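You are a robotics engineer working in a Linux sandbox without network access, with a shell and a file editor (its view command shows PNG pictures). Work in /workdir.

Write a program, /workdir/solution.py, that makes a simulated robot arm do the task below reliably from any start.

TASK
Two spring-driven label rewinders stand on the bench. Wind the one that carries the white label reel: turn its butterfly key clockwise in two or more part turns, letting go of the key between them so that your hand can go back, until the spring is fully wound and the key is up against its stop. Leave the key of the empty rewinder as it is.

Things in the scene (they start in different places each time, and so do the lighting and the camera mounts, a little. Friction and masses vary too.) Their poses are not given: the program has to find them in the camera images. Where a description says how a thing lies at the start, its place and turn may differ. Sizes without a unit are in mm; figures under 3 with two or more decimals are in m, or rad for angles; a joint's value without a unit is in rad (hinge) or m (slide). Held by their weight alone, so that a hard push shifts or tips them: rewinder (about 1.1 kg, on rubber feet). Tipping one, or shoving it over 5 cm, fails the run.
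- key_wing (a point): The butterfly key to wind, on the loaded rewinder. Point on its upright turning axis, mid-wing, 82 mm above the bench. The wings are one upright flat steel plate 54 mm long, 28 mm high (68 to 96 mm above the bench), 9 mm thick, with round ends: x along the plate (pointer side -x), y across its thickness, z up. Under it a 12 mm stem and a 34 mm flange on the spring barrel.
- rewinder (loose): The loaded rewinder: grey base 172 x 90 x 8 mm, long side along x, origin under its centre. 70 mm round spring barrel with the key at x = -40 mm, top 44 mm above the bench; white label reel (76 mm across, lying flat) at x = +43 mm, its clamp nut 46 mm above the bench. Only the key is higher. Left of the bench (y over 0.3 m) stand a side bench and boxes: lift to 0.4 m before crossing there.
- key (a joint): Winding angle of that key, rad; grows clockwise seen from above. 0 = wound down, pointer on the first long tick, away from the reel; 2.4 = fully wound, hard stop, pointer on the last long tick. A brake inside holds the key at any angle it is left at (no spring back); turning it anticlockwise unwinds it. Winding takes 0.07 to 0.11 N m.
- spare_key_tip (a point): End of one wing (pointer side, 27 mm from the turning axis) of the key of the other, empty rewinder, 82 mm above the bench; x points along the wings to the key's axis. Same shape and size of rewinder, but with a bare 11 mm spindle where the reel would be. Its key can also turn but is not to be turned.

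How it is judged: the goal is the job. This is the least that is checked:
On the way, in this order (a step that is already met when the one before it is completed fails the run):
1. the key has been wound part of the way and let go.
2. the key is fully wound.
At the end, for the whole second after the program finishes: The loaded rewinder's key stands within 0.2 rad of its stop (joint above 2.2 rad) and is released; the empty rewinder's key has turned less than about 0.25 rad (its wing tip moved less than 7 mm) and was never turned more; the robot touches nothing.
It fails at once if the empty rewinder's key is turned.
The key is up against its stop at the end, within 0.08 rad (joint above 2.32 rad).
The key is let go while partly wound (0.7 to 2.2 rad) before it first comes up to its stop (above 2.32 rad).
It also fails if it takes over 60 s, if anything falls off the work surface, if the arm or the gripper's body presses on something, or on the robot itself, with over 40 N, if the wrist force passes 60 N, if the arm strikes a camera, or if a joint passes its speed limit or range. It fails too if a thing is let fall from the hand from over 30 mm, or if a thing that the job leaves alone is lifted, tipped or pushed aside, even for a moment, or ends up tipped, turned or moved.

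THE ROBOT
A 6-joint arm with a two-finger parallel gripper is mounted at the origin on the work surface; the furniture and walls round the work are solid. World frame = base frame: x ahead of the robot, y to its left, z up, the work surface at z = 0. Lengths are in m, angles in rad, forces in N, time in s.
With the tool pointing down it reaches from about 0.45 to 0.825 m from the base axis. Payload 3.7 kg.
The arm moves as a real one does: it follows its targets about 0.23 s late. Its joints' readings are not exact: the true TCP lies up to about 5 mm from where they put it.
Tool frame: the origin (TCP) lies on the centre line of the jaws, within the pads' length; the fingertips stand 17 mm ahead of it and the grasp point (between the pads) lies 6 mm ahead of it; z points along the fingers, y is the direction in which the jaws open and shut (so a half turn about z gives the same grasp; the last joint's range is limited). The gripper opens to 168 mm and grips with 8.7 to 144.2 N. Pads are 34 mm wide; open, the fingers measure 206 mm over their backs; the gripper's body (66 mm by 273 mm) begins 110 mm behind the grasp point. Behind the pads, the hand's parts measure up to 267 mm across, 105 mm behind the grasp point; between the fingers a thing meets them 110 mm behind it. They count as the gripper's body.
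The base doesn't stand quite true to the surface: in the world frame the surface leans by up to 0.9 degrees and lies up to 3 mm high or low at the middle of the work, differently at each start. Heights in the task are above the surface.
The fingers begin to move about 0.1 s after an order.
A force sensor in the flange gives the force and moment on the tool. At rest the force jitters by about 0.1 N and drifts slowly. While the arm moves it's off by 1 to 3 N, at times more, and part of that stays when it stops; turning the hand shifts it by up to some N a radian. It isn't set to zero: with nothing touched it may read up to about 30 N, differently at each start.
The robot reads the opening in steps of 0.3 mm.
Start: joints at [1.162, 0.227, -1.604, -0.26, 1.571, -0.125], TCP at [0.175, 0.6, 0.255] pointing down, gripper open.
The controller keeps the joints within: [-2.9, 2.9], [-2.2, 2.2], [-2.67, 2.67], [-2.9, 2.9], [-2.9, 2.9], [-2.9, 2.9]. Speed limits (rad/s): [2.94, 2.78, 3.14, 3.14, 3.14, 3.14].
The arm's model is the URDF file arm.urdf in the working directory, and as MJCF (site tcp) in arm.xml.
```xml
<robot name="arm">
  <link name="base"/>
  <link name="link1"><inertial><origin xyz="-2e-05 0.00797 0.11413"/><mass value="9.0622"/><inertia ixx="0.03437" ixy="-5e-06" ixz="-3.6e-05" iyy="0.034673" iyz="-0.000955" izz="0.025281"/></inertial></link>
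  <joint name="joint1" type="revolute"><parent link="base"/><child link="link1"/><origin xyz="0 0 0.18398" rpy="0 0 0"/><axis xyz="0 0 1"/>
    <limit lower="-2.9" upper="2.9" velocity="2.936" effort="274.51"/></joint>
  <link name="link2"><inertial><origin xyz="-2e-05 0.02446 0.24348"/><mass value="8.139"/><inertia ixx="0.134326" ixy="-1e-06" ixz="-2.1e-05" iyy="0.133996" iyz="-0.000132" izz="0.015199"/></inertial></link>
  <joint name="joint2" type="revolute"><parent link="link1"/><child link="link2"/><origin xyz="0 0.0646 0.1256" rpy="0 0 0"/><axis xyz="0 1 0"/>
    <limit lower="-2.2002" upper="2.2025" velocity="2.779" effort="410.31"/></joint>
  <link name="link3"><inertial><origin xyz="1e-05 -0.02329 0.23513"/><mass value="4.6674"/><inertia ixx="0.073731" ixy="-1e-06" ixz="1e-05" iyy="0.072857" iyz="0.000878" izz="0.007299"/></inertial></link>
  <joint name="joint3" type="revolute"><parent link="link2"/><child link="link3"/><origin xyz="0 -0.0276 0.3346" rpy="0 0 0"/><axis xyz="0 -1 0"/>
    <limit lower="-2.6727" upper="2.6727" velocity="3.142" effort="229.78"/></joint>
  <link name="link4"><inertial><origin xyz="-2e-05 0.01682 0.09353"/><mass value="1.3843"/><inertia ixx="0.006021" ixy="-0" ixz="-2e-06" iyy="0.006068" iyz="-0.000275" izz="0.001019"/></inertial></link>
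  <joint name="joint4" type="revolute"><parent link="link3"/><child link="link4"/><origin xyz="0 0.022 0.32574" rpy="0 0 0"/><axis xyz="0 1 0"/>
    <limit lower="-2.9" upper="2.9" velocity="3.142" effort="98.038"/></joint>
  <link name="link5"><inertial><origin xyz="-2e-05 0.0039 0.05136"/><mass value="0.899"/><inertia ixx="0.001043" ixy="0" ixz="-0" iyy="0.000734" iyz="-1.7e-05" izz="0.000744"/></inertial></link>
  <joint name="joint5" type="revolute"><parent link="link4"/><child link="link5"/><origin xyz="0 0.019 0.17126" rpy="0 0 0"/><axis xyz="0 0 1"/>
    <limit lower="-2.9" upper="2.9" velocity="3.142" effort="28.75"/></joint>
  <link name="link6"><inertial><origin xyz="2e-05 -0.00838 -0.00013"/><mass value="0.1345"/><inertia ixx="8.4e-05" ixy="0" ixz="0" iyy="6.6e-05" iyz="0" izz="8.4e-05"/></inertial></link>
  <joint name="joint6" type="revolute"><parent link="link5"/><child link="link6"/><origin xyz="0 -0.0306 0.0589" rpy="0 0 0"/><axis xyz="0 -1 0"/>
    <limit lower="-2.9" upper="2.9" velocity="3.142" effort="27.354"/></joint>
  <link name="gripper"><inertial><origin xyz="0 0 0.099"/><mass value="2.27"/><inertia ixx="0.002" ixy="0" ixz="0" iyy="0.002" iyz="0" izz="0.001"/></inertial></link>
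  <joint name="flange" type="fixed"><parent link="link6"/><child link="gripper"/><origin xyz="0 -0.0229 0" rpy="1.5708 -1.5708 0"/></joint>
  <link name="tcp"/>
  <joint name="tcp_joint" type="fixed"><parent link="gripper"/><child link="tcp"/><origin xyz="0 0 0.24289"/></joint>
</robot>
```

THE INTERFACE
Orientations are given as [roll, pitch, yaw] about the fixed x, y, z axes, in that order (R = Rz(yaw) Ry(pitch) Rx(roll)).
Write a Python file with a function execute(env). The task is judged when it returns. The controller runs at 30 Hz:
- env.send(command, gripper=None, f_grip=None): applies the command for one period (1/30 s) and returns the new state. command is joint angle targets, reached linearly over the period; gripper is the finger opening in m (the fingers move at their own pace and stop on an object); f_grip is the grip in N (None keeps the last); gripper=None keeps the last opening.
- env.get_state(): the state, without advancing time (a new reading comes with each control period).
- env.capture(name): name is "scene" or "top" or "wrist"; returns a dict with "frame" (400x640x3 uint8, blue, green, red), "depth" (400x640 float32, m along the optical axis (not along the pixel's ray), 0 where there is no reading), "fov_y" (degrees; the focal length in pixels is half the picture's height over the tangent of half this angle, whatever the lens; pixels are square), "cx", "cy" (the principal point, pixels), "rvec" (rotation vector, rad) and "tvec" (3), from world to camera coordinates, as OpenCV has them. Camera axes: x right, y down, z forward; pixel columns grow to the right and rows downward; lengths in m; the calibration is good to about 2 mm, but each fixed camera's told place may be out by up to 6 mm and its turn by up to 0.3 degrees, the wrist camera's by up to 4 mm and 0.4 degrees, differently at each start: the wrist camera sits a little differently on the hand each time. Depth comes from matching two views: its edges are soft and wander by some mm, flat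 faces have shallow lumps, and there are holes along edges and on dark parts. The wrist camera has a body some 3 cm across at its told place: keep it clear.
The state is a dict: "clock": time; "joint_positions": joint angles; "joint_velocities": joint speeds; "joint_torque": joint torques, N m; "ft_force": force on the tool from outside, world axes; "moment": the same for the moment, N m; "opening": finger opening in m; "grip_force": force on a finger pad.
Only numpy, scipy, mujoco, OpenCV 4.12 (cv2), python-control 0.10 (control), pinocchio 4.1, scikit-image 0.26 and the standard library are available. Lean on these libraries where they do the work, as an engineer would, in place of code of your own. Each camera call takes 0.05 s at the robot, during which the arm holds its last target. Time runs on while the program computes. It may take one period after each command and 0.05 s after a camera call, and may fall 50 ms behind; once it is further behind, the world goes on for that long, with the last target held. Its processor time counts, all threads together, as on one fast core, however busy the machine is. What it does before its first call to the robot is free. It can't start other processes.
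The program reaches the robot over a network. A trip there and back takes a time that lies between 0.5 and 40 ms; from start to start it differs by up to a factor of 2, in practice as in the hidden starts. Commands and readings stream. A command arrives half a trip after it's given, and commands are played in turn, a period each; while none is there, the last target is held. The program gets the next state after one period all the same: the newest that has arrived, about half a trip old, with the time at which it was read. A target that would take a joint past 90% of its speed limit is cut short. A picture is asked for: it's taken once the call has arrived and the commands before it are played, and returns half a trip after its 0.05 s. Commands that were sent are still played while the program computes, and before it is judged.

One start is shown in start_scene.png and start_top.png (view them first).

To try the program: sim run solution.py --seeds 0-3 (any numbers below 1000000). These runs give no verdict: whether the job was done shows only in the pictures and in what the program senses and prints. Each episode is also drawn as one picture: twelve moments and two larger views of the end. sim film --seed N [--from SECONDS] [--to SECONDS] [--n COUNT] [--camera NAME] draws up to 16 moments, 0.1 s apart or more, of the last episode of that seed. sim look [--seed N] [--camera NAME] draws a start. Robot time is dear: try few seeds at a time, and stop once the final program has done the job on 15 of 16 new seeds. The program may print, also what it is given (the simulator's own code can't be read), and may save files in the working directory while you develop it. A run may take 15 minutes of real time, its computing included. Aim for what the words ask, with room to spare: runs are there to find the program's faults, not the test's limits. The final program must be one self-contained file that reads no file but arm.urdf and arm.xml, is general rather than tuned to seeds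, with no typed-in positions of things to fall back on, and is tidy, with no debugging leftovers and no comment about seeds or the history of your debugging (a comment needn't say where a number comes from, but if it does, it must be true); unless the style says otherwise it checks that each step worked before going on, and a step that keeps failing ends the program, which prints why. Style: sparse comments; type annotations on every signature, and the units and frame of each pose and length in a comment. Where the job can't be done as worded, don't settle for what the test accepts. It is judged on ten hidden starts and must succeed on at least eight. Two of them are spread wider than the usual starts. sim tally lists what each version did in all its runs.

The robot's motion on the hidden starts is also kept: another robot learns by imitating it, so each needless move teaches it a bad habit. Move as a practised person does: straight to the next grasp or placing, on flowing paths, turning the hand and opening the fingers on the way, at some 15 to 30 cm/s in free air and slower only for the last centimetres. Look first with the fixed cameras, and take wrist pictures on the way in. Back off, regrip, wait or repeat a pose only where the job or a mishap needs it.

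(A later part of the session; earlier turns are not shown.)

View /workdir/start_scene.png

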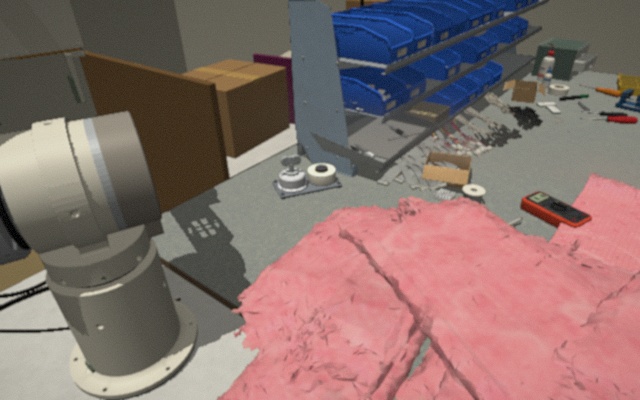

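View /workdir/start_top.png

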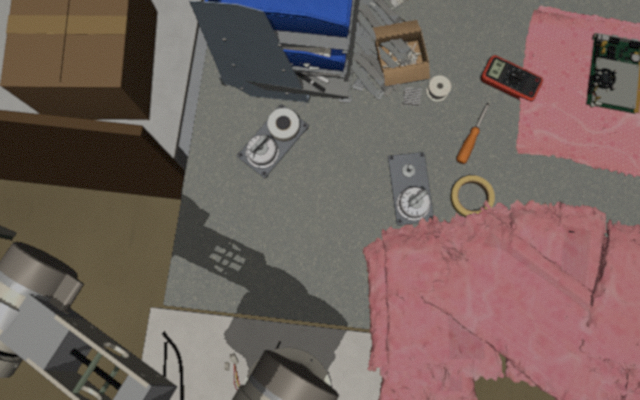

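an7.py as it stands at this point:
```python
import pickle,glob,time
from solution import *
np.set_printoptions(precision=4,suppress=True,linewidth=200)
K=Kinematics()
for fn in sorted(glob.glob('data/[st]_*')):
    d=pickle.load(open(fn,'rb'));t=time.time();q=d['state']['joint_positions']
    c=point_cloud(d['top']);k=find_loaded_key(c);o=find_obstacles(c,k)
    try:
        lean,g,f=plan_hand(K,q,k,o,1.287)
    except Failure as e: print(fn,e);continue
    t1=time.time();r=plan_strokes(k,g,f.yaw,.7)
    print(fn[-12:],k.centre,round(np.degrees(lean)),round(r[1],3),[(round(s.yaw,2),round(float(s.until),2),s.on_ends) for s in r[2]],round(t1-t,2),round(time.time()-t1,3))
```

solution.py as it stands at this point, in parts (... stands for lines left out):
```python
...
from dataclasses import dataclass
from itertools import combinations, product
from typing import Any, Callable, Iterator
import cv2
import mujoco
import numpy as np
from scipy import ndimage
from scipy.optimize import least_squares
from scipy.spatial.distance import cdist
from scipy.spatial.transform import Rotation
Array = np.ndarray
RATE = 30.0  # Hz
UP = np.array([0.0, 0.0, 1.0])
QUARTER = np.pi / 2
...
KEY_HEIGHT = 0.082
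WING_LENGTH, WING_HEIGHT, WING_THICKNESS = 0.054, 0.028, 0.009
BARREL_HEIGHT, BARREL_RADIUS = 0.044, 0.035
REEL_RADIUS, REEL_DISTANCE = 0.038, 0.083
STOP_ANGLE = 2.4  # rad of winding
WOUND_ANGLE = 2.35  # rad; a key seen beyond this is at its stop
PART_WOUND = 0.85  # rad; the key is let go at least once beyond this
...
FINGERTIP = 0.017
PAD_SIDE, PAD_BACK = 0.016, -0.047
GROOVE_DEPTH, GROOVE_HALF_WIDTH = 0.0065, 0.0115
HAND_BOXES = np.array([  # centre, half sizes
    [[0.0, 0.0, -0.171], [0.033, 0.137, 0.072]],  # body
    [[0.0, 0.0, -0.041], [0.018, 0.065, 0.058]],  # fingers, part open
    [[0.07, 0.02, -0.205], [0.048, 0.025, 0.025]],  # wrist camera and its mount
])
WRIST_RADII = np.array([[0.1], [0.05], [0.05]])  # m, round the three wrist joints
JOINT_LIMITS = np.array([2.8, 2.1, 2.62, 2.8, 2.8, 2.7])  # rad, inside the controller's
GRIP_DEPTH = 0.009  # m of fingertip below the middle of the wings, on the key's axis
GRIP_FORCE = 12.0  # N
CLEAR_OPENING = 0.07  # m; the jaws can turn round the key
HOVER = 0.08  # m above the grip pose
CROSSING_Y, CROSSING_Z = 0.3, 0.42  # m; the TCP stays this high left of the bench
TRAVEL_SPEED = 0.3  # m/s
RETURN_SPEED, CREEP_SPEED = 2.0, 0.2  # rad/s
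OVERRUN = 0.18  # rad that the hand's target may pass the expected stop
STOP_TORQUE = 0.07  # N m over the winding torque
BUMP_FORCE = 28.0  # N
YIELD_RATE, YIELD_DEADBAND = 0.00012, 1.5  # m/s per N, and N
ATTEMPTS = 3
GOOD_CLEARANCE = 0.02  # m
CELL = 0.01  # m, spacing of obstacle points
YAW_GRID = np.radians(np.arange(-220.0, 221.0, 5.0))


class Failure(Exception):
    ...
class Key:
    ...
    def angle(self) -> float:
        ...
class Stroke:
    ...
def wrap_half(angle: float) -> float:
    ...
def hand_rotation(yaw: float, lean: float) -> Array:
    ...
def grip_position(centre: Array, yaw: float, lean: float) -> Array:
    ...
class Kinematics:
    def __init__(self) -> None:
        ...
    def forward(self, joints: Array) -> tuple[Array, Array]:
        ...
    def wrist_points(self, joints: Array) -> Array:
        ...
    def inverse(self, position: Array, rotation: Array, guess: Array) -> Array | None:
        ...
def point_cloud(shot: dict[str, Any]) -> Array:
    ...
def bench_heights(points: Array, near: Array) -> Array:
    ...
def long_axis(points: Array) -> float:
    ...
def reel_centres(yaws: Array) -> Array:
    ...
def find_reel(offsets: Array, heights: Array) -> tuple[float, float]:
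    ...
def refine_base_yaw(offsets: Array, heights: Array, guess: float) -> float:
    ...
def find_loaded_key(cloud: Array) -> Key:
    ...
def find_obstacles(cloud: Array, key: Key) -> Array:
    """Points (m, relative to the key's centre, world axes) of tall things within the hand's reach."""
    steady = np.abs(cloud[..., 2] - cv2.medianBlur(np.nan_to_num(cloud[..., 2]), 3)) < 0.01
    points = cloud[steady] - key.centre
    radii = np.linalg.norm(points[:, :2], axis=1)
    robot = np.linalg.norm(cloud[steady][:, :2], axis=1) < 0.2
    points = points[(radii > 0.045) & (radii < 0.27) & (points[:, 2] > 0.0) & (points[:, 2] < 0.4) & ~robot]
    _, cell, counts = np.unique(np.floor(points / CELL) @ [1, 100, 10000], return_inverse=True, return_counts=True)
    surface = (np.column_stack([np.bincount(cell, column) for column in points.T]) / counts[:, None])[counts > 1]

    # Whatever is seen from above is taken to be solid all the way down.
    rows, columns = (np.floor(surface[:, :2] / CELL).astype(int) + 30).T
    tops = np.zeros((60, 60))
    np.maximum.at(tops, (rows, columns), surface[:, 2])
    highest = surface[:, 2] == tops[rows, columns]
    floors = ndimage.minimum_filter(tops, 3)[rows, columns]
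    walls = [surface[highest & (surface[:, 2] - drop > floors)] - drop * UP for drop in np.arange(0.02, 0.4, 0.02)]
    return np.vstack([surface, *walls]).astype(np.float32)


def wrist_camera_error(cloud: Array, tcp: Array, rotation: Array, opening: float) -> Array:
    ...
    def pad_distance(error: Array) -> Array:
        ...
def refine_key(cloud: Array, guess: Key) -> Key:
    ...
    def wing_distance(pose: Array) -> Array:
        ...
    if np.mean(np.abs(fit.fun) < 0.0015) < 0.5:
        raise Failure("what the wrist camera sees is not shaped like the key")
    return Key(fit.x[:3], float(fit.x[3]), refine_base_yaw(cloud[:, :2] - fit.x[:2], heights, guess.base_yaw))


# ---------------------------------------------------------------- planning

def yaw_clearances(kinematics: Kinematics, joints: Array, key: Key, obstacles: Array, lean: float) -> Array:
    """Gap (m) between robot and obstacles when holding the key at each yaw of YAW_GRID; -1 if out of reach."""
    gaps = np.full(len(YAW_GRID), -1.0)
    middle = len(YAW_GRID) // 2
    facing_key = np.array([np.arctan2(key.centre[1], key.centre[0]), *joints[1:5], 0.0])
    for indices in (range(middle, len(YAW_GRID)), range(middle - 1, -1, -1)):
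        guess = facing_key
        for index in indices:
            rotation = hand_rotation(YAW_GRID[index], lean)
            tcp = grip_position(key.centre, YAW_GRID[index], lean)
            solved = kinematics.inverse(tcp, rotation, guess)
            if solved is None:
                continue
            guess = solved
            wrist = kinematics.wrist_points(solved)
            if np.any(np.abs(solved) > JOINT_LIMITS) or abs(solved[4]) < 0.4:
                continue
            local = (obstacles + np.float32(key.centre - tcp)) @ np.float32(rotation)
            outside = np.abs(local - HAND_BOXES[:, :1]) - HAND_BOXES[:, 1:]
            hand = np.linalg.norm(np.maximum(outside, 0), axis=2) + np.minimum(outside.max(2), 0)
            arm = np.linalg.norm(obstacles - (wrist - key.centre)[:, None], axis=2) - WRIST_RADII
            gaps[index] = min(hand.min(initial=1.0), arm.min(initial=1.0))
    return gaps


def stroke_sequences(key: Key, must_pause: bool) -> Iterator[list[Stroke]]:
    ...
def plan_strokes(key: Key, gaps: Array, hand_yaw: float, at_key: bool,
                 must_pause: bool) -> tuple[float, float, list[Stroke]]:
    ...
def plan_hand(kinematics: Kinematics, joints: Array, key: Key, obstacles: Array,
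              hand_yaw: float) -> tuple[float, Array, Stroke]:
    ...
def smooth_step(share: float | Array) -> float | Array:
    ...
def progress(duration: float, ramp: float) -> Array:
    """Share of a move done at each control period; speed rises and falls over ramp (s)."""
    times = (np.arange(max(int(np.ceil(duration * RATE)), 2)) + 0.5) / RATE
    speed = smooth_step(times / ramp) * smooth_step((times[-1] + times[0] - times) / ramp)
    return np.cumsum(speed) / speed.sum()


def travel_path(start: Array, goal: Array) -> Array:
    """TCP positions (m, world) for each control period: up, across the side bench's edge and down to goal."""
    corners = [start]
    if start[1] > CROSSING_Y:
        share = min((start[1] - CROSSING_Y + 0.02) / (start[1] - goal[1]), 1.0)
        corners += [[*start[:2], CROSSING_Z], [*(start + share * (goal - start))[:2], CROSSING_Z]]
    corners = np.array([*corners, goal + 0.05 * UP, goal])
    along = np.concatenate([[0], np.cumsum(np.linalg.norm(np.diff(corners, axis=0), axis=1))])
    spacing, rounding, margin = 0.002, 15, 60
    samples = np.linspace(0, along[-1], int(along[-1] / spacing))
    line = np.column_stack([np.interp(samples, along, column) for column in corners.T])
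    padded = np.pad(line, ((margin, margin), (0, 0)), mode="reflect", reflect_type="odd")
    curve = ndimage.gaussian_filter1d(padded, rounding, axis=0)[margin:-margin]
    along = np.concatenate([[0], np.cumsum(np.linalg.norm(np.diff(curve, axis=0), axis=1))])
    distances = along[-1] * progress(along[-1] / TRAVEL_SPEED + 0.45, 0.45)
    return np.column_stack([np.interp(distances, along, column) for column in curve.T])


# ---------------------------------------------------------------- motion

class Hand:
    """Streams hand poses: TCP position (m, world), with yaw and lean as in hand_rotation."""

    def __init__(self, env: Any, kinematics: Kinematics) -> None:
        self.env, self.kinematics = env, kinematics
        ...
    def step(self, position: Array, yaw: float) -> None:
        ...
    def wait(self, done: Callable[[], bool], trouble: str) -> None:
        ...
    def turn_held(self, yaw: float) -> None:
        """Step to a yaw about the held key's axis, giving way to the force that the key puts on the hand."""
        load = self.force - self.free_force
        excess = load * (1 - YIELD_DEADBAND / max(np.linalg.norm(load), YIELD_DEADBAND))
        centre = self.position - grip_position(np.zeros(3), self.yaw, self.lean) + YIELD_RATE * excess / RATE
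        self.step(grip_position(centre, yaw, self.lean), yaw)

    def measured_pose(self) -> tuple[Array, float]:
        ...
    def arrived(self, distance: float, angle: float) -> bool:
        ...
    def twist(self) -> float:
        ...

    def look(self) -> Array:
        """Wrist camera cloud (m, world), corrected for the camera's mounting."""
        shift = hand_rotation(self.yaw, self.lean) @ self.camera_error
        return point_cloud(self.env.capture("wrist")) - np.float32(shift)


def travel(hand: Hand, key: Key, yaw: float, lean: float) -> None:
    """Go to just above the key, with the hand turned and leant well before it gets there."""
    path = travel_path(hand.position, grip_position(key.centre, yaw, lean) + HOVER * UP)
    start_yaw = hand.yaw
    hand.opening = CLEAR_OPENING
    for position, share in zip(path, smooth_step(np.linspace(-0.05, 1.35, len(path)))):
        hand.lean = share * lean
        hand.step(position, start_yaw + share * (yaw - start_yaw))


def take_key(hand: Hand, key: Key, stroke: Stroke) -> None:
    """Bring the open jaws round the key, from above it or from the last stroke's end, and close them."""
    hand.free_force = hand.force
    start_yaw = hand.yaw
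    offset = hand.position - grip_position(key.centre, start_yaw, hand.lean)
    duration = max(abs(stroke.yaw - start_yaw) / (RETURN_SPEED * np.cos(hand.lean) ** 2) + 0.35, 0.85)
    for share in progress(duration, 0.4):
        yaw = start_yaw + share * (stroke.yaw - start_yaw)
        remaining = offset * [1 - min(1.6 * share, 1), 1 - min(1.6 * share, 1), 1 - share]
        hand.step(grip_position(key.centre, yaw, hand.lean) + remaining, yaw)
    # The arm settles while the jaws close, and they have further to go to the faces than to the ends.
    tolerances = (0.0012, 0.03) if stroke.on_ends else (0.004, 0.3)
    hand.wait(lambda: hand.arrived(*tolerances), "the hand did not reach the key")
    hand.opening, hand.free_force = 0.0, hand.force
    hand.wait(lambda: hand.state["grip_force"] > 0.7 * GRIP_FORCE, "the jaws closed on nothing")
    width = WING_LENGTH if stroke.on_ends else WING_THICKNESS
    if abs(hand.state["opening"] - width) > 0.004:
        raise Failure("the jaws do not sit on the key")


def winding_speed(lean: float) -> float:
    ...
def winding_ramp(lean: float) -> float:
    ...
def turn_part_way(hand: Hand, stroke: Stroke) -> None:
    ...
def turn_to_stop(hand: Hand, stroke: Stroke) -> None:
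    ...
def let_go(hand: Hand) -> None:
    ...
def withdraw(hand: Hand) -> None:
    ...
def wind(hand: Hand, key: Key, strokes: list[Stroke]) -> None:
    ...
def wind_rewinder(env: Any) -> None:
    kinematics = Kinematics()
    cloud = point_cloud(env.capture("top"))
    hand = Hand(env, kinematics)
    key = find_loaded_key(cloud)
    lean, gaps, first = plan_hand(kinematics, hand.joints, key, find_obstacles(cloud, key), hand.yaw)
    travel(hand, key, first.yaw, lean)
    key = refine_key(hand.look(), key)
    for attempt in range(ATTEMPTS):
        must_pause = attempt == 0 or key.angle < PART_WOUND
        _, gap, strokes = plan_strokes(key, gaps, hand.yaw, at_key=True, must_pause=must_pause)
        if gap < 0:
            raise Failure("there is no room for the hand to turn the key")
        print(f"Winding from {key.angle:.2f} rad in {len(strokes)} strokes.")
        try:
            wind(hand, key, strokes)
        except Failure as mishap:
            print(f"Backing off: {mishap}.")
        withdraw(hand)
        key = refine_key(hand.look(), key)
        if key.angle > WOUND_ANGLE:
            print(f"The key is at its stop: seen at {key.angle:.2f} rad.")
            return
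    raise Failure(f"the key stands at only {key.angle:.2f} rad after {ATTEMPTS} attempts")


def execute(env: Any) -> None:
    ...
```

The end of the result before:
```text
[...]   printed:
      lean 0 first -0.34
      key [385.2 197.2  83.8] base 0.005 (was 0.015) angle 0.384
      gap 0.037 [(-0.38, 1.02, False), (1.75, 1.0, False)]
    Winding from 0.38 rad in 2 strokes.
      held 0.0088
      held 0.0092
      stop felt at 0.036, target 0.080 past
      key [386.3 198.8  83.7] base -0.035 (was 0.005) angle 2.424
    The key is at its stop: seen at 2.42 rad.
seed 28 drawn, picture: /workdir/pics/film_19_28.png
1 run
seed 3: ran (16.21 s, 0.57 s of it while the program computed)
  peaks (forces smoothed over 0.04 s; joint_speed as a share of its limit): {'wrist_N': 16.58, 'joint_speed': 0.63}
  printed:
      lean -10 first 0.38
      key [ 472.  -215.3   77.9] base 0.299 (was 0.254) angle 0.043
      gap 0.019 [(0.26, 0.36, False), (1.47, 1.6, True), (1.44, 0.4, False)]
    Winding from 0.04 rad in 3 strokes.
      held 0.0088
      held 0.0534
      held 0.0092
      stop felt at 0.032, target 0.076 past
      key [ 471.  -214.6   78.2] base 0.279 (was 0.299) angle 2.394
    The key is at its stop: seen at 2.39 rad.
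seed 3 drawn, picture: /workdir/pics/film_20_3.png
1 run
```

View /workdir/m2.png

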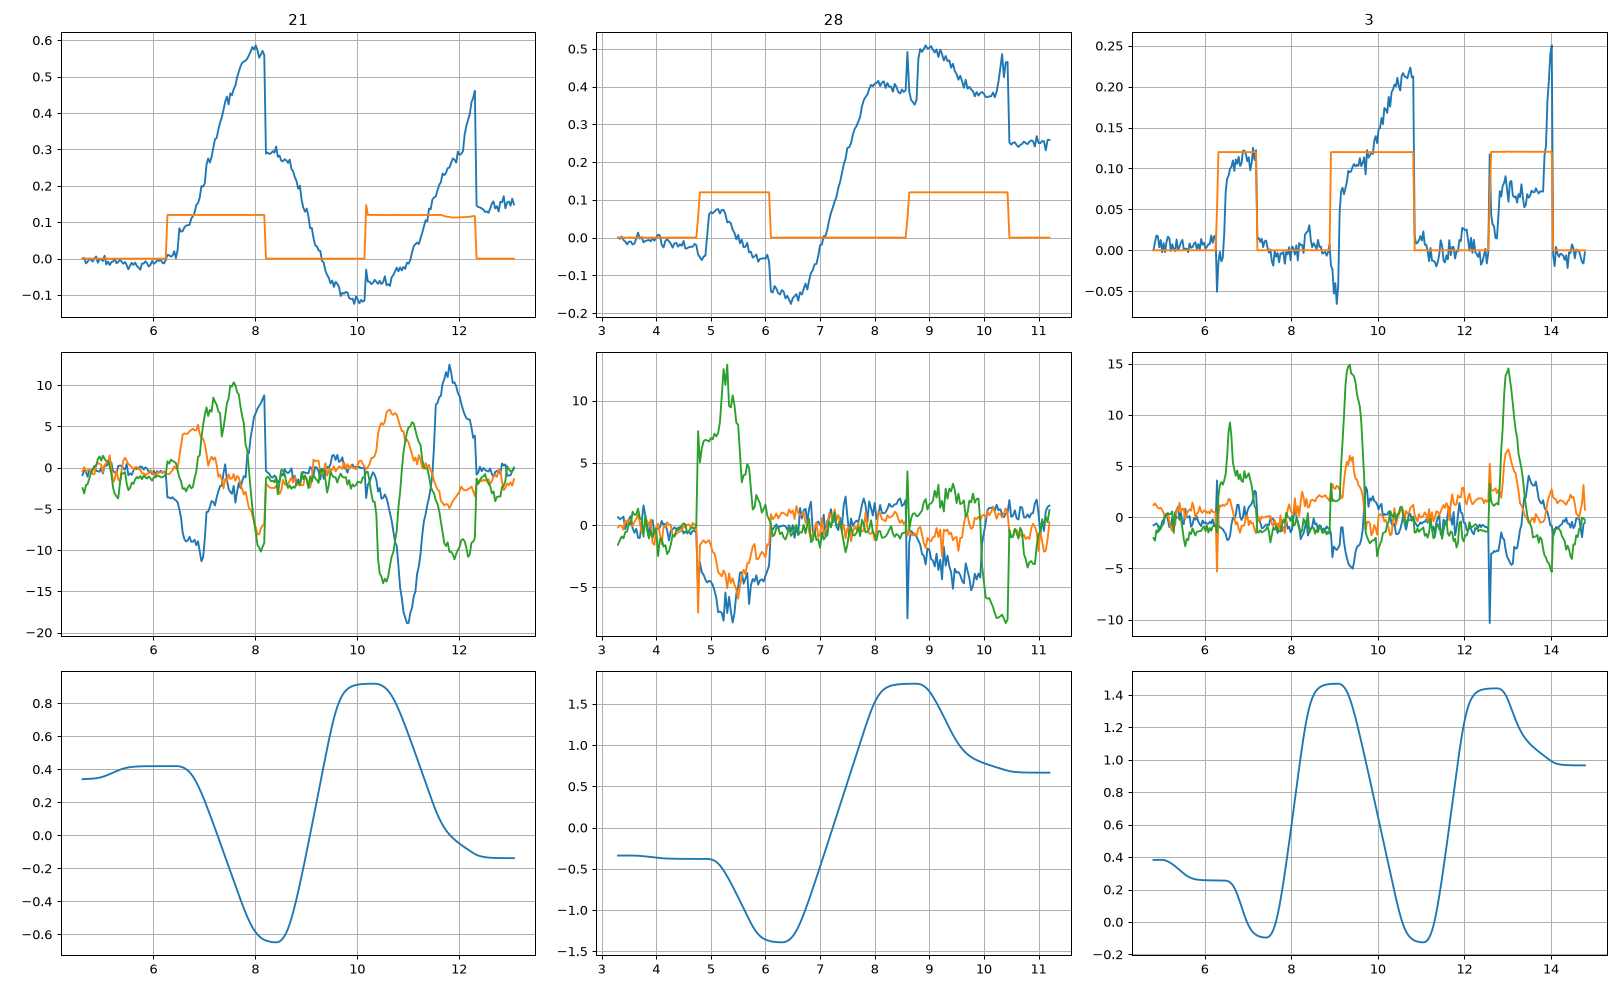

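```bash
cd /workdir; python - <<'E'
s=open('solution.py').read()
def rep(a,b):
    global s
    assert s.count(a)==1,a
    s=s.replace(a,b)
rep("BUMP_FORCE = 28.0  # N\n","BUMP_FORCE = 28.0  # N\nSEATING_FORCE = 3.0  # N of downward pressure that keeps the rewinder on its feet\n")
rep("load = self.force - self.free_force\n","load = self.force - self.free_force - SEATING_FORCE * UP\n")
open('solution.py','w').write(s)
E
cat > off.py <<'E'
import pickle,sys
from solution import *
from multiprocessing import Pool
d=pickle.load(open('data/t_10.pkl','rb'));q0=d['state']['joint_positions']
c=point_cloud(d['top']);c[(c[...,2]<.105)&(c[...,0]<.66)&(c[...,0]>.35),2]=0
ALL=np.vstack([find_obstacles(c,Key(np.array([x,y,.082]),0,0))+[x,y,.082] for x,y in[(.55,.3),(.58,0),(.5,-.3),(.3,-.05)]])
ALL=ALL[~((ALL[:,0]<.3)&(ALL[:,1]>-.1))]
def f(i):
    r=np.random.default_rng(i);K=Kinematics()
    while 1:
        x,y=r.uniform(.37,.62),r.uniform(-.32,.26)
        if np.hypot(x,y)>.41 and np.linalg.norm(ALL[:,:2]-[x,y],axis=1).min()>.075:break
    by=r.uniform(-1.1,1.1);a=r.uniform(0,.5)
    k=Key(np.array([x,y,.082]),wrap_half(by-a),by);o=find_obstacles(c,k)
    try: lean,g,fs=plan_hand(K,q0,k,o,1.287)
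    except Failure as e: return f'{x:.2f} {y:.2f} {by:.2f} FAIL {e}'
    _,gap,st=plan_strokes(k,g,fs.yaw,True,True)
    path=travel_path(K.forward(q0)[0],grip_position(k.centre,fs.yaw,lean)+HOVER*UP);q=q0;Q=[q0];m=1;zmin=1
    for p,s in zip(path,smooth_step(np.linspace(-.05,1.35,len(path)))):
        R=hand_rotation(1.287+s*(fs.yaw-1.287),s*lean);q=K.inverse(p,R,q)
        if q is None: return f'{x:.2f} {y:.2f} IKFAIL'
        Q.append(q);out=np.abs((ALL-p)@R-HAND_BOXES[:,:1])-HAND_BOXES[:,1:]
        m=min(m,np.linalg.norm(np.maximum(out,0),axis=2).min())
        if p[1]>.3 and np.linalg.norm(p[:2]-path[0,:2])>.04: zmin=min(zmin,p[2])
    Q=np.array(Q);v=np.abs(np.diff(Q,axis=0)).max(0)*30
    return f'{x:.2f} {y:5.2f} {by:5.2f} lean {np.degrees(lean):3.0f} gap {gap:.3f} n{len(st)} e{sum(s.on_ends for s in st)} yaw {fs.yaw:5.2f} travelgap {m:.3f} z {zmin:.3f} v {v.max():.2f} q3 {abs(Q[:,2]).max():.2f} q5 {Q[:,4].min():.2f},{Q[:,4].max():.2f} q6 {abs(Q[:,5]).max():.2f}'
with Pool(4) as p: print('\n'.join(sorted(p.map(f,range(100)))))
E
OMP_NUM_THREADS=1 python off.py
```

```text
0.37  0.19 -0.57 lean   0 gap 0.054 n2 e0 yaw -0.89 travelgap 0.058 z 0.417 v 1.08 q3 2.41 q5 1.57,1.57 q6 1.31
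0.38  0.25  0.80 lean   0 gap 0.017 n2 e1 yaw  0.52 travelgap 0.089 z 0.415 v 1.04 q3 2.29 q5 1.57,1.57 q6 0.13
0.41  0.01 -0.27 lean   0 gap 0.066 n2 e0 yaw -0.43 travelgap 0.110 z 0.419 v 1.01 q3 2.42 q5 1.57,1.57 q6 0.67
0.42  0.09  0.41 lean   0 gap 0.120 n2 e0 yaw  0.07 travelgap 0.124 z 0.418 v 1.00 q3 2.37 q5 1.57,1.57 q6 0.29
0.42  0.25 -0.20 lean  10 gap 0.034 n2 e1 yaw  0.90 travelgap 0.092 z 0.417 v 1.14 q3 2.40 q5 1.57,1.67 q6 0.58
0.42 -0.09  0.87 lean   0 gap 0.019 n2 e0 yaw  0.66 travelgap 0.073 z 0.418 v 1.01 q3 2.38 q5 1.57,1.57 q6 1.06
0.42 -0.11 -1.10 lean   0 gap 0.016 n2 e0 yaw -1.19 travelgap 0.027 z 0.419 v 0.98 q3 2.35 q5 1.57,1.57 q6 1.21
0.43  0.14  0.49 lean   0 gap 0.070 n2 e0 yaw  0.47 travelgap 0.117 z 0.418 v 1.00 q3 2.31 q5 1.57,1.57 q6 0.33
0.43  0.23 -0.68 lean  10 gap 0.019 n2 e1 yaw  0.80 travelgap 0.099 z 0.416 v 1.14 q3 2.41 q5 1.57,1.66 q6 0.52
0.43 -0.01  0.57 lean   0 gap 0.053 n2 e0 yaw  0.26 travelgap 0.113 z 0.418 v 0.99 q3 2.36 q5 1.57,1.57 q6 0.47
0.43 -0.02 -0.92 lean   0 gap 0.048 n2 e0 yaw -1.21 travelgap 0.096 z 0.419 v 1.00 q3 2.38 q5 1.57,1.57 q6 1.36
0.43 -0.07 -0.90 lean   0 gap 0.027 n2 e0 yaw -1.19 travelgap 0.060 z 0.419 v 0.99 q3 2.36 q5 1.57,1.57 q6 1.26
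0.44  0.21  0.70 lean   0 gap 0.021 n2 e1 yaw  2.13 travelgap 0.048 z 0.416 v 1.13 q3 2.21 q5 1.57,1.57 q6 1.85
0.44 -0.05 -0.83 lean   0 gap 0.038 n2 e0 yaw -1.09 travelgap 0.079 z 0.419 v 0.97 q3 2.34 q5 1.57,1.57 q6 1.19
0.45  0.19 -0.57 lean   0 gap 0.015 n2 e0 yaw -0.67 travelgap 0.023 z 0.418 v 0.99 q3 2.22 q5 1.57,1.57 q6 1.04
0.45  0.22 -0.87 lean  10 gap 0.024 n2 e1 yaw  1.94 travelgap 0.057 z 0.418 v 1.11 q3 2.16 q5 1.57,1.74 q6 1.75
0.45  0.25 -0.40 lean  10 gap 0.022 n2 e1 yaw  0.78 travelgap 0.068 z 0.418 v 1.12 q3 2.33 q5 1.57,1.65 q6 0.46
0.45 -0.05  0.96 lean   0 gap 0.040 n2 e0 yaw  0.48 travelgap 0.115 z 0.418 v 0.97 q3 2.30 q5 1.57,1.57 q6 0.77
0.45 -0.08  0.16 lean   0 gap 0.028 n2 e0 yaw -0.09 travelgap 0.069 z 0.419 v 0.97 q3 2.29 q5 1.57,1.57 q6 0.27
0.46  0.02 -0.24 lean   0 gap 0.090 n2 e0 yaw -0.55 travelgap 0.130 z 0.418 v 0.97 q3 2.29 q5 1.57,1.57 q6 0.77
0.46  0.08  0.04 lean   0 gap 0.085 n2 e0 yaw -0.17 travelgap 0.119 z 0.419 v 0.97 q3 2.26 q5 1.57,1.57 q6 0.46
0.46  0.13  0.38 lean   0 gap 0.073 n2 e0 yaw  0.02 travelgap 0.074 z 0.418 v 0.97 q3 2.23 q5 1.57,1.57 q6 0.33
0.46 -0.19  0.97 lean   0 gap 0.018 n2 e1 yaw  0.67 travelgap 0.052 z 0.419 v 0.97 q3 2.18 q5 1.57,1.57 q6 1.22
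0.47  0.03  0.03 lean   0 gap 0.087 n2 e0 yaw -0.32 travelgap 0.124 z 0.418 v 0.97 q3 2.27 q5 1.57,1.57 q6 0.55
0.47  0.10 -0.39 lean   0 gap 0.084 n2 e0 yaw -0.87 travelgap 0.097 z 0.417 v 0.98 q3 2.25 q5 1.57,1.57 q6 1.16
0.47  0.10 -0.48 lean   0 gap 0.078 n2 e0 yaw -0.52 travelgap 0.109 z 0.418 v 0.97 q3 2.24 q5 1.57,1.57 q6 0.81
0.47  0.21  0.04 lean  10 gap 0.023 n2 e1 yaw  1.19 travelgap 0.082 z 0.418 v 1.01 q3 2.27 q5 1.57,1.72 q6 1.01
0.47  0.24 -0.74 lean  10 gap 0.024 n2 e1 yaw  1.97 travelgap 0.045 z 0.417 v 1.11 q3 2.08 q5 1.57,1.74 q6 1.75
0.48  0.01  0.90 lean   0 gap 0.073 n2 e0 yaw  0.77 travelgap 0.101 z 0.418 v 0.97 q3 2.23 q5 1.57,1.57 q6 0.91
0.48  0.22 -0.50 lean  10 gap 0.023 n2 e1 yaw  1.04 travelgap 0.088 z 0.417 v 1.04 q3 2.28 q5 1.57,1.70 q6 0.83
0.48  0.25  0.77 lean  10 gap 0.020 n2 e1 yaw  1.93 travelgap 0.046 z 0.418 v 1.06 q3 2.04 q5 1.57,1.74 q6 1.69
0.48 -0.20  0.91 lean   0 gap 0.019 n2 e1 yaw  0.60 travelgap 0.065 z 0.419 v 0.97 q3 2.12 q5 1.57,1.57 q6 1.14
0.49  0.17  0.38 lean   0 gap 0.026 n2 e0 yaw  0.07 travelgap 0.030 z 0.418 v 0.98 q3 2.11 q5 1.57,1.57 q6 0.30
0.49 -0.04  0.84 lean   0 gap 0.058 n2 e0 yaw  0.44 travelgap 0.094 z 0.419 v 0.97 q3 2.21 q5 1.57,1.57 q6 0.69
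0.49 -0.14 -0.51 lean   0 gap 0.030 n2 e0 yaw -1.00 travelgap 0.062 z 0.418 v 0.97 q3 2.13 q5 1.57,1.57 q6 0.96
0.49 -0.18  0.48 lean   0 gap 0.025 n2 e0 yaw  0.17 travelgap 0.085 z 0.419 v 0.97 q3 2.11 q5 1.57,1.57 q6 0.66
0.49 -0.18 -0.95 lean   0 gap 0.025 n2 e0 yaw -1.31 travelgap 0.050 z 0.418 v 0.97 q3 2.10 q5 1.57,1.57 q6 1.19
0.50  0.01  0.03 lean   0 gap 0.057 n2 e0 yaw -0.46 travelgap 0.102 z 0.419 v 0.97 q3 2.19 q5 1.57,1.57 q6 0.65
0.50  0.23 -0.78 lean   0 gap 0.023 n2 e1 yaw -1.26 travelgap 0.057 z 0.418 v 1.16 q3 2.02 q5 1.57,1.57 q6 1.62
0.50 -0.01 -0.80 lean   0 gap 0.058 n2 e0 yaw -0.95 travelgap 0.070 z 0.419 v 0.97 q3 2.19 q5 1.57,1.57 q6 1.10
0.50 -0.12 -0.29 lean   0 gap 0.040 n2 e0 yaw -0.48 travelgap 0.089 z 0.419 v 0.97 q3 2.12 q5 1.57,1.57 q6 0.51
0.50 -0.15  0.22 lean   0 gap 0.031 n2 e0 yaw  0.00 travelgap 0.089 z 0.419 v 0.97 q3 2.12 q5 1.57,1.57 q6 0.44
0.50 -0.17 -0.82 lean   0 gap 0.029 n2 e0 yaw -0.83 travelgap 0.061 z 0.419 v 0.97 q3 2.09 q5 1.57,1.57 q6 0.76
0.51  0.13  0.51 lean   0 gap 0.035 n2 e0 yaw  0.50 travelgap 0.054 z 0.418 v 0.98 q3 2.09 q5 1.57,1.57 q6 0.41
0.51  0.13 -0.72 lean   0 gap 0.037 n2 e0 yaw -0.96 travelgap 0.046 z 0.418 v 0.98 q3 2.08 q5 1.57,1.57 q6 1.26
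0.51  0.21 -0.60 lean   0 gap 0.021 n2 e1 yaw -0.79 travelgap 0.050 z 0.418 v 0.99 q3 2.03 q5 1.57,1.57 q6 1.14
0.51  0.26 -0.67 lean   0 gap 0.021 n2 e1 yaw -0.92 travelgap 0.040 z 0.418 v 0.99 q3 1.95 q5 1.57,1.57 q6 1.28
0.51 -0.01  0.58 lean   0 gap 0.041 n2 e0 yaw  0.17 travelgap 0.072 z 0.419 v 0.97 q3 2.13 q5 1.57,1.57 q6 0.35
0.51 -0.07 -0.89 lean   0 gap 0.046 n2 e0 yaw -1.07 travelgap 0.052 z 0.418 v 0.97 q3 2.13 q5 1.57,1.57 q6 1.12
0.52  0.01  0.04 lean   0 gap 0.029 n2 e0 yaw  0.04 travelgap 0.066 z 0.419 v 0.97 q3 2.10 q5 1.57,1.57 q6 0.20
0.52  0.11  0.62 lean   0 gap 0.026 n2 e0 yaw  0.47 travelgap 0.044 z 0.418 v 0.97 q3 2.07 q5 1.57,1.57 q6 0.41
0.52  0.16 -0.84 lean   0 gap 0.032 n2 e0 yaw -1.03 travelgap 0.038 z 0.418 v 0.98 q3 2.05 q5 1.57,1.57 q6 1.34
0.52 -0.01  0.80 lean   0 gap 0.038 n2 e0 yaw  0.44 travelgap 0.070 z 0.419 v 0.98 q3 2.13 q5 1.57,1.57 q6 0.62
0.52 -0.22  0.25 lean   0 gap 0.027 n2 e0 yaw  0.07 travelgap 0.104 z 0.419 v 0.97 q3 2.02 q5 1.57,1.57 q6 0.60
0.52 -0.28 -0.33 lean   0 gap 0.024 n2 e1 yaw  1.07 travelgap 0.052 z 0.419 v 0.97 q3 2.03 q5 1.57,1.57 q6 1.70
0.52 -0.30 -0.77 lean   0 gap 0.024 n2 e1 yaw  0.33 travelgap 0.082 z 0.419 v 0.97 q3 2.03 q5 1.57,1.57 q6 0.99
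0.53  0.20  0.61 lean   0 gap 0.017 n2 e1 yaw  2.06 travelgap 0.032 z 0.418 v 1.05 q3 1.98 q5 1.57,1.57 q6 1.84
0.53 -0.14 -0.35 lean   0 gap 0.045 n2 e0 yaw -0.47 travelgap 0.080 z 0.419 v 0.97 q3 2.03 q5 1.57,1.57 q6 0.47
0.53 -0.16 -1.01 lean   0 gap 0.041 n2 e0 yaw -1.02 travelgap 0.068 z 0.419 v 0.97 q3 2.01 q5 1.57,1.57 q6 0.94
0.53 -0.29 -1.06 lean   0 gap 0.023 n2 e1 yaw  0.10 travelgap 0.086 z 0.419 v 0.97 q3 2.01 q5 1.57,1.57 q6 0.73
0.54  0.05 -0.82 lean   0 gap 0.021 n2 e1 yaw  0.70 travelgap 0.031 z 0.419 v 0.98 q3 2.03 q5 1.57,1.57 q6 0.74
0.54  0.08  0.95 lean   0 gap 0.020 n2 e1 yaw  0.58 travelgap 0.033 z 0.419 v 0.98 q3 2.05 q5 1.57,1.57 q6 0.58
0.54  0.15 -0.34 lean  20 gap 0.021 n2 e1 yaw  1.21 travelgap 0.022 z 0.418 v 0.88 q3 2.21 q5 1.57,1.90 q6 1.23
0.54 -0.05  0.75 lean   0 gap 0.032 n2 e1 yaw  0.58 travelgap 0.050 z 0.418 v 0.97 q3 2.04 q5 1.57,1.57 q6 0.81
0.54 -0.07  0.04 lean   0 gap 0.019 n2 e0 yaw -0.45 travelgap 0.069 z 0.419 v 0.98 q3 2.04 q5 1.57,1.57 q6 0.54
0.54 -0.14 -0.83 lean   0 gap 0.038 n2 e0 yaw -1.00 travelgap 0.042 z 0.419 v 0.97 q3 1.98 q5 1.57,1.57 q6 0.96
0.55  0.06 -0.95 lean   0 gap 0.020 n2 e1 yaw  0.27 travelgap 0.033 z 0.418 v 0.97 q3 2.02 q5 1.57,1.57 q6 0.30
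0.55  0.08  0.97 lean  10 gap 0.024 n2 e1 yaw  0.94 travelgap 0.027 z 0.419 v 0.84 q3 2.14 q5 1.57,1.72 q6 1.01
0.55  0.11  0.11 lean  10 gap 0.019 n2 e1 yaw -0.14 travelgap 0.057 z 0.418 v 0.95 q3 2.19 q5 1.50,1.57 q6 0.46
0.55  0.20  0.55 lean   0 gap 0.006 n2 e1 yaw  0.11 travelgap 0.010 z 0.418 v 0.99 q3 1.89 q5 1.57,1.57 q6 0.25
0.55 -0.31  1.06 lean   0 gap 0.038 n2 e1 yaw  0.70 travelgap 0.092 z 0.419 v 0.97 q3 1.98 q5 1.57,1.57 q6 1.33
0.55 -0.31 -1.02 lean   0 gap 0.036 n2 e1 yaw  0.25 travelgap 0.112 z 0.419 v 0.97 q3 1.98 q5 1.57,1.57 q6 0.89
0.56  0.12 -0.08 lean  10 gap 0.017 n2 e1 yaw -0.13 travelgap 0.054 z 0.419 v 0.94 q3 2.17 q5 1.50,1.57 q6 0.45
0.56 -0.07  0.79 lean  10 gap 0.041 n2 e1 yaw  0.44 travelgap 0.065 z 0.418 v 0.86 q3 2.15 q5 1.57,1.69 q6 0.75
0.57  0.02 -0.89 lean  10 gap 0.020 n2 e1 yaw  0.46 travelgap 0.049 z 0.418 v 0.85 q3 2.15 q5 1.57,1.67 q6 0.62
0.57  0.03  0.46 lean  10 gap 0.016 n2 e1 yaw  0.42 travelgap 0.055 z 0.419 v 0.85 q3 2.17 q5 1.57,1.66 q6 0.54
0.57  0.15  0.03 lean  20 gap 0.020 n2 e1 yaw -0.11 travelgap 0.048 z 0.418 v 1.04 q3 2.27 q5 1.41,1.57 q6 0.47
0.57  0.16  0.11 lean  10 gap 0.017 n2 e1 yaw -0.38 travelgap 0.047 z 0.417 v 0.92 q3 2.07 q5 1.45,1.57 q6 0.74
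0.57 -0.00 -0.56 lean  10 gap 0.026 n2 e1 yaw  0.84 travelgap 0.039 z 0.419 v 0.85 q3 2.11 q5 1.57,1.72 q6 1.06
0.57 -0.27  0.22 lean   0 gap 0.034 n2 e0 yaw -0.14 travelgap 0.108 z 0.419 v 0.97 q3 1.95 q5 1.57,1.57 q6 0.41
0.57 0.25 0.40 FAIL there is no room for the hand to turn the key
0.58  0.18 -0.62 lean  10 gap 0.013 n3 e1 yaw -0.73 travelgap 0.043 z 0.418 v 0.89 q3 1.95 q5 1.41,1.57 q6 1.12
0.58  0.19  0.58 lean  10 gap 0.010 n2 e1 yaw  0.57 travelgap 0.013 z 0.419 v 0.88 q3 2.02 q5 1.57,1.64 q6 0.40
0.58 -0.11  0.45 lean  10 gap 0.022 n2 e1 yaw  1.59 travelgap 0.027 z 0.419 v 0.91 q3 1.90 q5 1.57,1.74 q6 2.00
0.58 -0.23  0.13 lean   0 gap 0.061 n2 e0 yaw -0.06 travelgap 0.089 z 0.419 v 0.97 q3 1.93 q5 1.57,1.57 q6 0.44
0.58 -0.32 -0.59 lean   0 gap 0.020 n2 e0 yaw -0.65 travelgap 0.091 z 0.419 v 0.97 q3 1.94 q5 1.57,1.57 q6 0.39
0.59  0.18  0.68 lean  20 gap 0.016 n2 e1 yaw  0.55 travelgap 0.041 z 0.418 v 0.93 q3 2.22 q5 1.57,1.73 q6 0.44
0.59 -0.02  0.39 lean  20 gap 0.023 n2 e1 yaw  0.05 travelgap 0.075 z 0.419 v 0.90 q3 2.30 q5 1.52,1.66 q6 0.25
0.59 -0.15  0.23 lean   0 gap 0.029 n2 e1 yaw  1.41 travelgap 0.038 z 0.419 v 0.98 q3 1.90 q5 1.57,1.57 q6 1.79
0.60  0.08 -0.94 lean  40 gap 0.023 n2 e1 yaw  0.32 travelgap 0.058 z 0.418 v 1.37 q3 2.56 q5 1.56,1.86 q6 0.36
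0.60 -0.28  0.38 lean   0 gap 0.047 n2 e0 yaw  0.14 travelgap 0.125 z 0.419 v 0.97 q3 1.91 q5 1.57,1.57 q6 0.70
0.60 -0.28  0.93 lean   0 gap 0.053 n2 e0 yaw  0.91 travelgap 0.119 z 0.419 v 0.97 q3 1.91 q5 1.57,1.57 q6 1.47
0.60 -0.28 -0.50 lean   0 gap 0.052 n2 e0 yaw -0.81 travelgap 0.069 z 0.419 v 0.97 q3 1.91 q5 1.57,1.57 q6 0.59
0.61  0.13 -0.82 lean  40 gap 0.013 n2 e1 yaw  0.33 travelgap 0.042 z 0.418 v 1.36 q3 2.49 q5 1.56,1.81 q6 0.29
0.61  0.17 -0.94 lean  20 gap 0.007 n2 e1 yaw  0.48 travelgap 0.026 z 0.418 v 0.89 q3 2.16 q5 1.57,1.70 q6 0.37
0.61 -0.02  1.05 lean  20 gap 0.024 n2 e1 yaw  1.01 travelgap 0.028 z 0.419 v 0.79 q3 2.10 q5 1.57,1.91 q6 1.33
0.61 -0.02 -0.96 lean  20 gap 0.021 n2 e1 yaw  0.46 travelgap 0.051 z 0.418 v 0.82 q3 2.24 q5 1.57,1.80 q6 0.70
0.61 -0.14 -0.54 lean  10 gap 0.040 n2 e1 yaw  0.92 travelgap 0.063 z 0.419 v 0.88 q3 2.00 q5 1.57,1.74 q6 1.36
0.61 -0.20  0.72 lean   0 gap 0.036 n2 e0 yaw  0.65 travelgap 0.080 z 0.419 v 0.97 q3 1.87 q5 1.57,1.57 q6 1.09
0.62 -0.00 -0.09 lean  30 gap 0.011 n2 e1 yaw  1.26 travelgap 0.000 z 0.419 v 0.87 q3 2.07 q5 1.57,2.09 q6 1.67
```

```bash
cd /workdir; python - <<'E'
s=open('solution.py').read()
def rep(a,b):
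    global s
    assert s.count(a)==1,a
    s=s.replace(a,b)
rep("(radii < 0.27)","(radii < 0.44)")
rep("within the hand's reach","within reach of the hand and wrist")
rep("astype(int) + 30).T\n    tops = np.zeros((60, 60))","astype(int) + 50).T\n    tops = np.zeros((100, 100))")
rep("def yaw_clearances",'''def hand_gap(obstacles: Array, tcp: Array, rotation: Array) -> float:
    """Gap (m) between the hand and obstacle points, which like tcp are in m from the key's centre."""
    local = (obstacles - np.float32(tcp)) @ np.float32(rotation)
    local = local[(np.abs(local[:, 0]) < 0.17) & (np.abs(local[:, 1]) < 0.19) & (local[:, 2] < 0.07)]
    outside = np.abs(local - HAND_BOXES[:, :1]) - HAND_BOXES[:, 1:]
    return float((np.linalg.norm(np.maximum(outside, 0), axis=2) + np.minimum(outside.max(2), 0)).min(initial=0.05))


def yaw_clearances''')
a=s.index("            local = (obstacles + np.float32(key.centre");b=s.index("    return gaps\n")
s=s[:a]+'''            wrist = cdist(kinematics.wrist_points(solved) - key.centre, obstacles) - WRIST_RADII
            gaps[index] = wrist.min(initial=hand_gap(obstacles, tcp - key.centre, rotation))
'''+s[b:]
rep("            wrist = kinematics.wrist_points(solved)\n","")
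rep('''def travel_path(start: Array, goal: Array) -> Array:
    """TCP positions (m, world) for each control period: up, across the side bench's edge and down to goal."""''','''def travel_path(start: Array, goal: Array, inset: float) -> Array:
    """TCP positions (m, world) for each control period: up, across the side bench's edge and down to goal.

    The path comes in to the goal from inset (m) nearer the robot.
    """
    entry = goal + 0.05 * UP - inset * np.append(goal[:2], 0) / np.linalg.norm(goal[:2])''')
rep("(start[1] - goal[1]), 1.0)","(start[1] - entry[1]), 1.0)")
rep("share * (goal - start)","share * (entry - start)")
rep("[*corners, goal + 0.05 * UP, goal]","[*corners, entry, goal]")
rep("# ---------------------------------------------------------------- motion",'''def plan_travel(start: Array, start_yaw: float, key: Key, yaw: float, lean: float,
                obstacles: Array) -> list[tuple[Array, float, float]]:
    """TCP position (m, world), yaw and lean for each period of the way to just above the key."""
    routes = []
    for inset in (0.0, 0.05, 0.1):
        path = travel_path(start, grip_position(key.centre, yaw, lean) + HOVER * UP, inset)
        shares = smooth_step(np.linspace(-0.05, 1.35, len(path)))  # turned and leant well before the end
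        route = list(zip(path, start_yaw + shares * (yaw - start_yaw), shares * lean))
        gap = min(hand_gap(obstacles, tcp - key.centre, hand_rotation(*turn)) for tcp, *turn in route[len(route) // 2:])
        routes.append((min(gap, GOOD_CLEARANCE) - 0.05 * inset, route))
    return max(routes, key=lambda item: item[0])[1]


# ---------------------------------------------------------------- motion''')
a=s.index("def travel(hand");b=s.index("def take_key")
s=s[:a]+'''def travel(hand: Hand, route: list[tuple[Array, float, float]]) -> None:
    hand.opening = CLEAR_OPENING
    for position, yaw, lean in route:
        hand.lean = lean
        hand.step(position, yaw)


'''+s[b:]
rep('''    lean, gaps, first = plan_hand(kinematics, hand.joints, key, find_obstacles(cloud, key), hand.yaw)
    travel(hand, key, first.yaw, lean)
''','''    obstacles = find_obstacles(cloud, key)
    lean, gaps, first = plan_hand(kinematics, hand.joints, key, obstacles, hand.yaw)
    travel(hand, plan_travel(hand.position, hand.yaw, key, first.yaw, lean, obstacles))
''')
open('solution.py','w').write(s)
s=open('off.py').read()
rep("path=travel_path(K.forward(q0)[0],grip_position(k.centre,fs.yaw,lean)+HOVER*UP)","route=plan_travel(K.forward(q0)[0],1.287,k,fs.yaw,lean,o);path=np.array([r[0] for r in route])")
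rep("ALL=ALL[~((ALL[:,0]<.3)&(ALL[:,1]>-.1))]","ALL=ALL[~((ALL[:,0]<.35)&(ALL[:,1]>-.1))]")
open('off.py','w').write(s)
E
OMP_NUM_THREADS=1 python off.py | awk '/FAIL/ || $7<0.018 || $13<0.025 || $5>=20'; sed -i 's/f.yaw,.7)/f.yaw,True,True)/; s/s.until/s.turn/' an7.py; OMP_NUM_THREADS=1 python an7.py
```

```text
0.38  0.25  0.80 lean   0 gap 0.017 n2 e1 yaw  0.52 travelgap 0.089 z 0.415 v 1.04 q3 2.29 q5 1.57,1.57 q6 0.13
0.42 -0.11 -1.10 lean   0 gap 0.016 n2 e0 yaw -1.19 travelgap 0.027 z 0.419 v 0.98 q3 2.35 q5 1.57,1.57 q6 1.21
0.45  0.19 -0.57 lean   0 gap 0.015 n2 e0 yaw -0.67 travelgap 0.023 z 0.418 v 0.99 q3 2.22 q5 1.57,1.57 q6 1.04
0.53  0.20  0.61 lean   0 gap 0.017 n2 e1 yaw  2.06 travelgap 0.032 z 0.418 v 1.05 q3 1.98 q5 1.57,1.57 q6 1.84
0.54  0.15 -0.34 lean  20 gap 0.021 n2 e1 yaw  1.21 travelgap 0.022 z 0.418 v 0.88 q3 2.21 q5 1.57,1.90 q6 1.23
0.55  0.20  0.55 lean   0 gap 0.006 n2 e1 yaw  0.11 travelgap 0.010 z 0.418 v 0.99 q3 1.89 q5 1.57,1.57 q6 0.25
0.56  0.12 -0.08 lean  10 gap 0.017 n2 e1 yaw -0.13 travelgap 0.054 z 0.419 v 0.94 q3 2.17 q5 1.50,1.57 q6 0.45
0.57  0.03  0.46 lean  10 gap 0.016 n2 e1 yaw  0.42 travelgap 0.055 z 0.419 v 0.85 q3 2.17 q5 1.57,1.66 q6 0.54
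0.57  0.15  0.03 lean  20 gap 0.020 n2 e1 yaw -0.11 travelgap 0.048 z 0.418 v 1.04 q3 2.27 q5 1.41,1.57 q6 0.47
0.57  0.16  0.11 lean  10 gap 0.017 n2 e1 yaw -0.38 travelgap 0.047 z 0.417 v 0.92 q3 2.07 q5 1.45,1.57 q6 0.74
0.57 0.25 0.40 FAIL there is no room for the hand to turn the key
0.58  0.18 -0.62 lean  10 gap 0.013 n3 e1 yaw -0.73 travelgap 0.043 z 0.418 v 0.89 q3 1.95 q5 1.41,1.57 q6 1.12
0.58  0.19  0.58 lean  10 gap 0.010 n2 e1 yaw  0.57 travelgap 0.013 z 0.419 v 0.88 q3 2.02 q5 1.57,1.64 q6 0.40
0.59  0.18  0.68 lean  20 gap 0.016 n2 e1 yaw  0.55 travelgap 0.041 z 0.418 v 0.93 q3 2.22 q5 1.57,1.73 q6 0.44
0.59 -0.02  0.39 lean  20 gap 0.023 n2 e1 yaw  0.05 travelgap 0.075 z 0.419 v 0.90 q3 2.30 q5 1.52,1.66 q6 0.25
0.60  0.08 -0.94 lean  40 gap 0.023 n2 e1 yaw  0.32 travelgap 0.058 z 0.418 v 1.37 q3 2.56 q5 1.56,1.86 q6 0.36
0.61  0.13 -0.82 lean  40 gap 0.013 n2 e1 yaw  0.33 travelgap 0.042 z 0.418 v 1.36 q3 2.49 q5 1.56,1.81 q6 0.29
0.61  0.17 -0.94 lean  20 gap 0.007 n2 e1 yaw  0.48 travelgap 0.026 z 0.418 v 0.89 q3 2.16 q5 1.57,1.70 q6 0.37
0.61 -0.02  1.05 lean  20 gap 0.024 n2 e1 yaw  1.01 travelgap 0.028 z 0.419 v 0.79 q3 2.10 q5 1.57,1.91 q6 1.33
0.61 -0.02 -0.96 lean  20 gap 0.021 n2 e1 yaw  0.46 travelgap 0.051 z 0.418 v 0.82 q3 2.24 q5 1.57,1.80 q6 0.70
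0.62 -0.00 -0.09 lean  30 gap 0.011 n2 e1 yaw  1.26 travelgap 0.010 z 0.419 v 0.94 q3 2.14 q5 1.57,2.09 q6 1.69
80759786.pkl [ 0.4646 -0.1534  0.0782] 0 0.022 [(0.71, 1.19, False), (1.09, 1.2, True)] 0.33 0.018
61143267.pkl [ 0.4687 -0.2239  0.0764] -10 0.019 [(0.38, 0.43, False), (1.53, 1.6, True), (1.5, 0.5, False)] 0.77 0.018
76497523.pkl [0.5175 0.1537 0.0889] 0 0.029 [(-0.83, 1.0, False), (1.32, 1.0, False)] 0.2 0.012
38002089.pkl [ 0.4526 -0.1728  0.0823] 0 0.016 [(0.93, 1.04, True), (1.46, 1.1, False)] 0.32 0.014
ata/t_10.pkl [0.5593 0.0964 0.0809] 20 0.025 [(-0.12, 0.82, False), (0.63, 1.5, True)] 0.73 0.017
ata/t_14.pkl [ 0.4775 -0.2796  0.0847] -30 0.014 [(0.11, 0.68, False), (1.0, 1.4, True)] 0.66 0.01
ata/t_20.pkl [ 0.5321 -0.2874  0.0909] 0 0.028 [(1.36, 1.49, True), (1.44, 0.7, False)] 0.21 0.011
ata/t_21.pkl [0.608  0.025  0.0891] 30 0.019 [(0.34, 1.01, True), (0.9, 1.0, False)] 0.88 0.012
ata/t_28.pkl [0.381  0.2014 0.0857] 0 0.037 [(-0.34, 1.05, False), (1.76, 1.0, False)] 0.18 0.012
```

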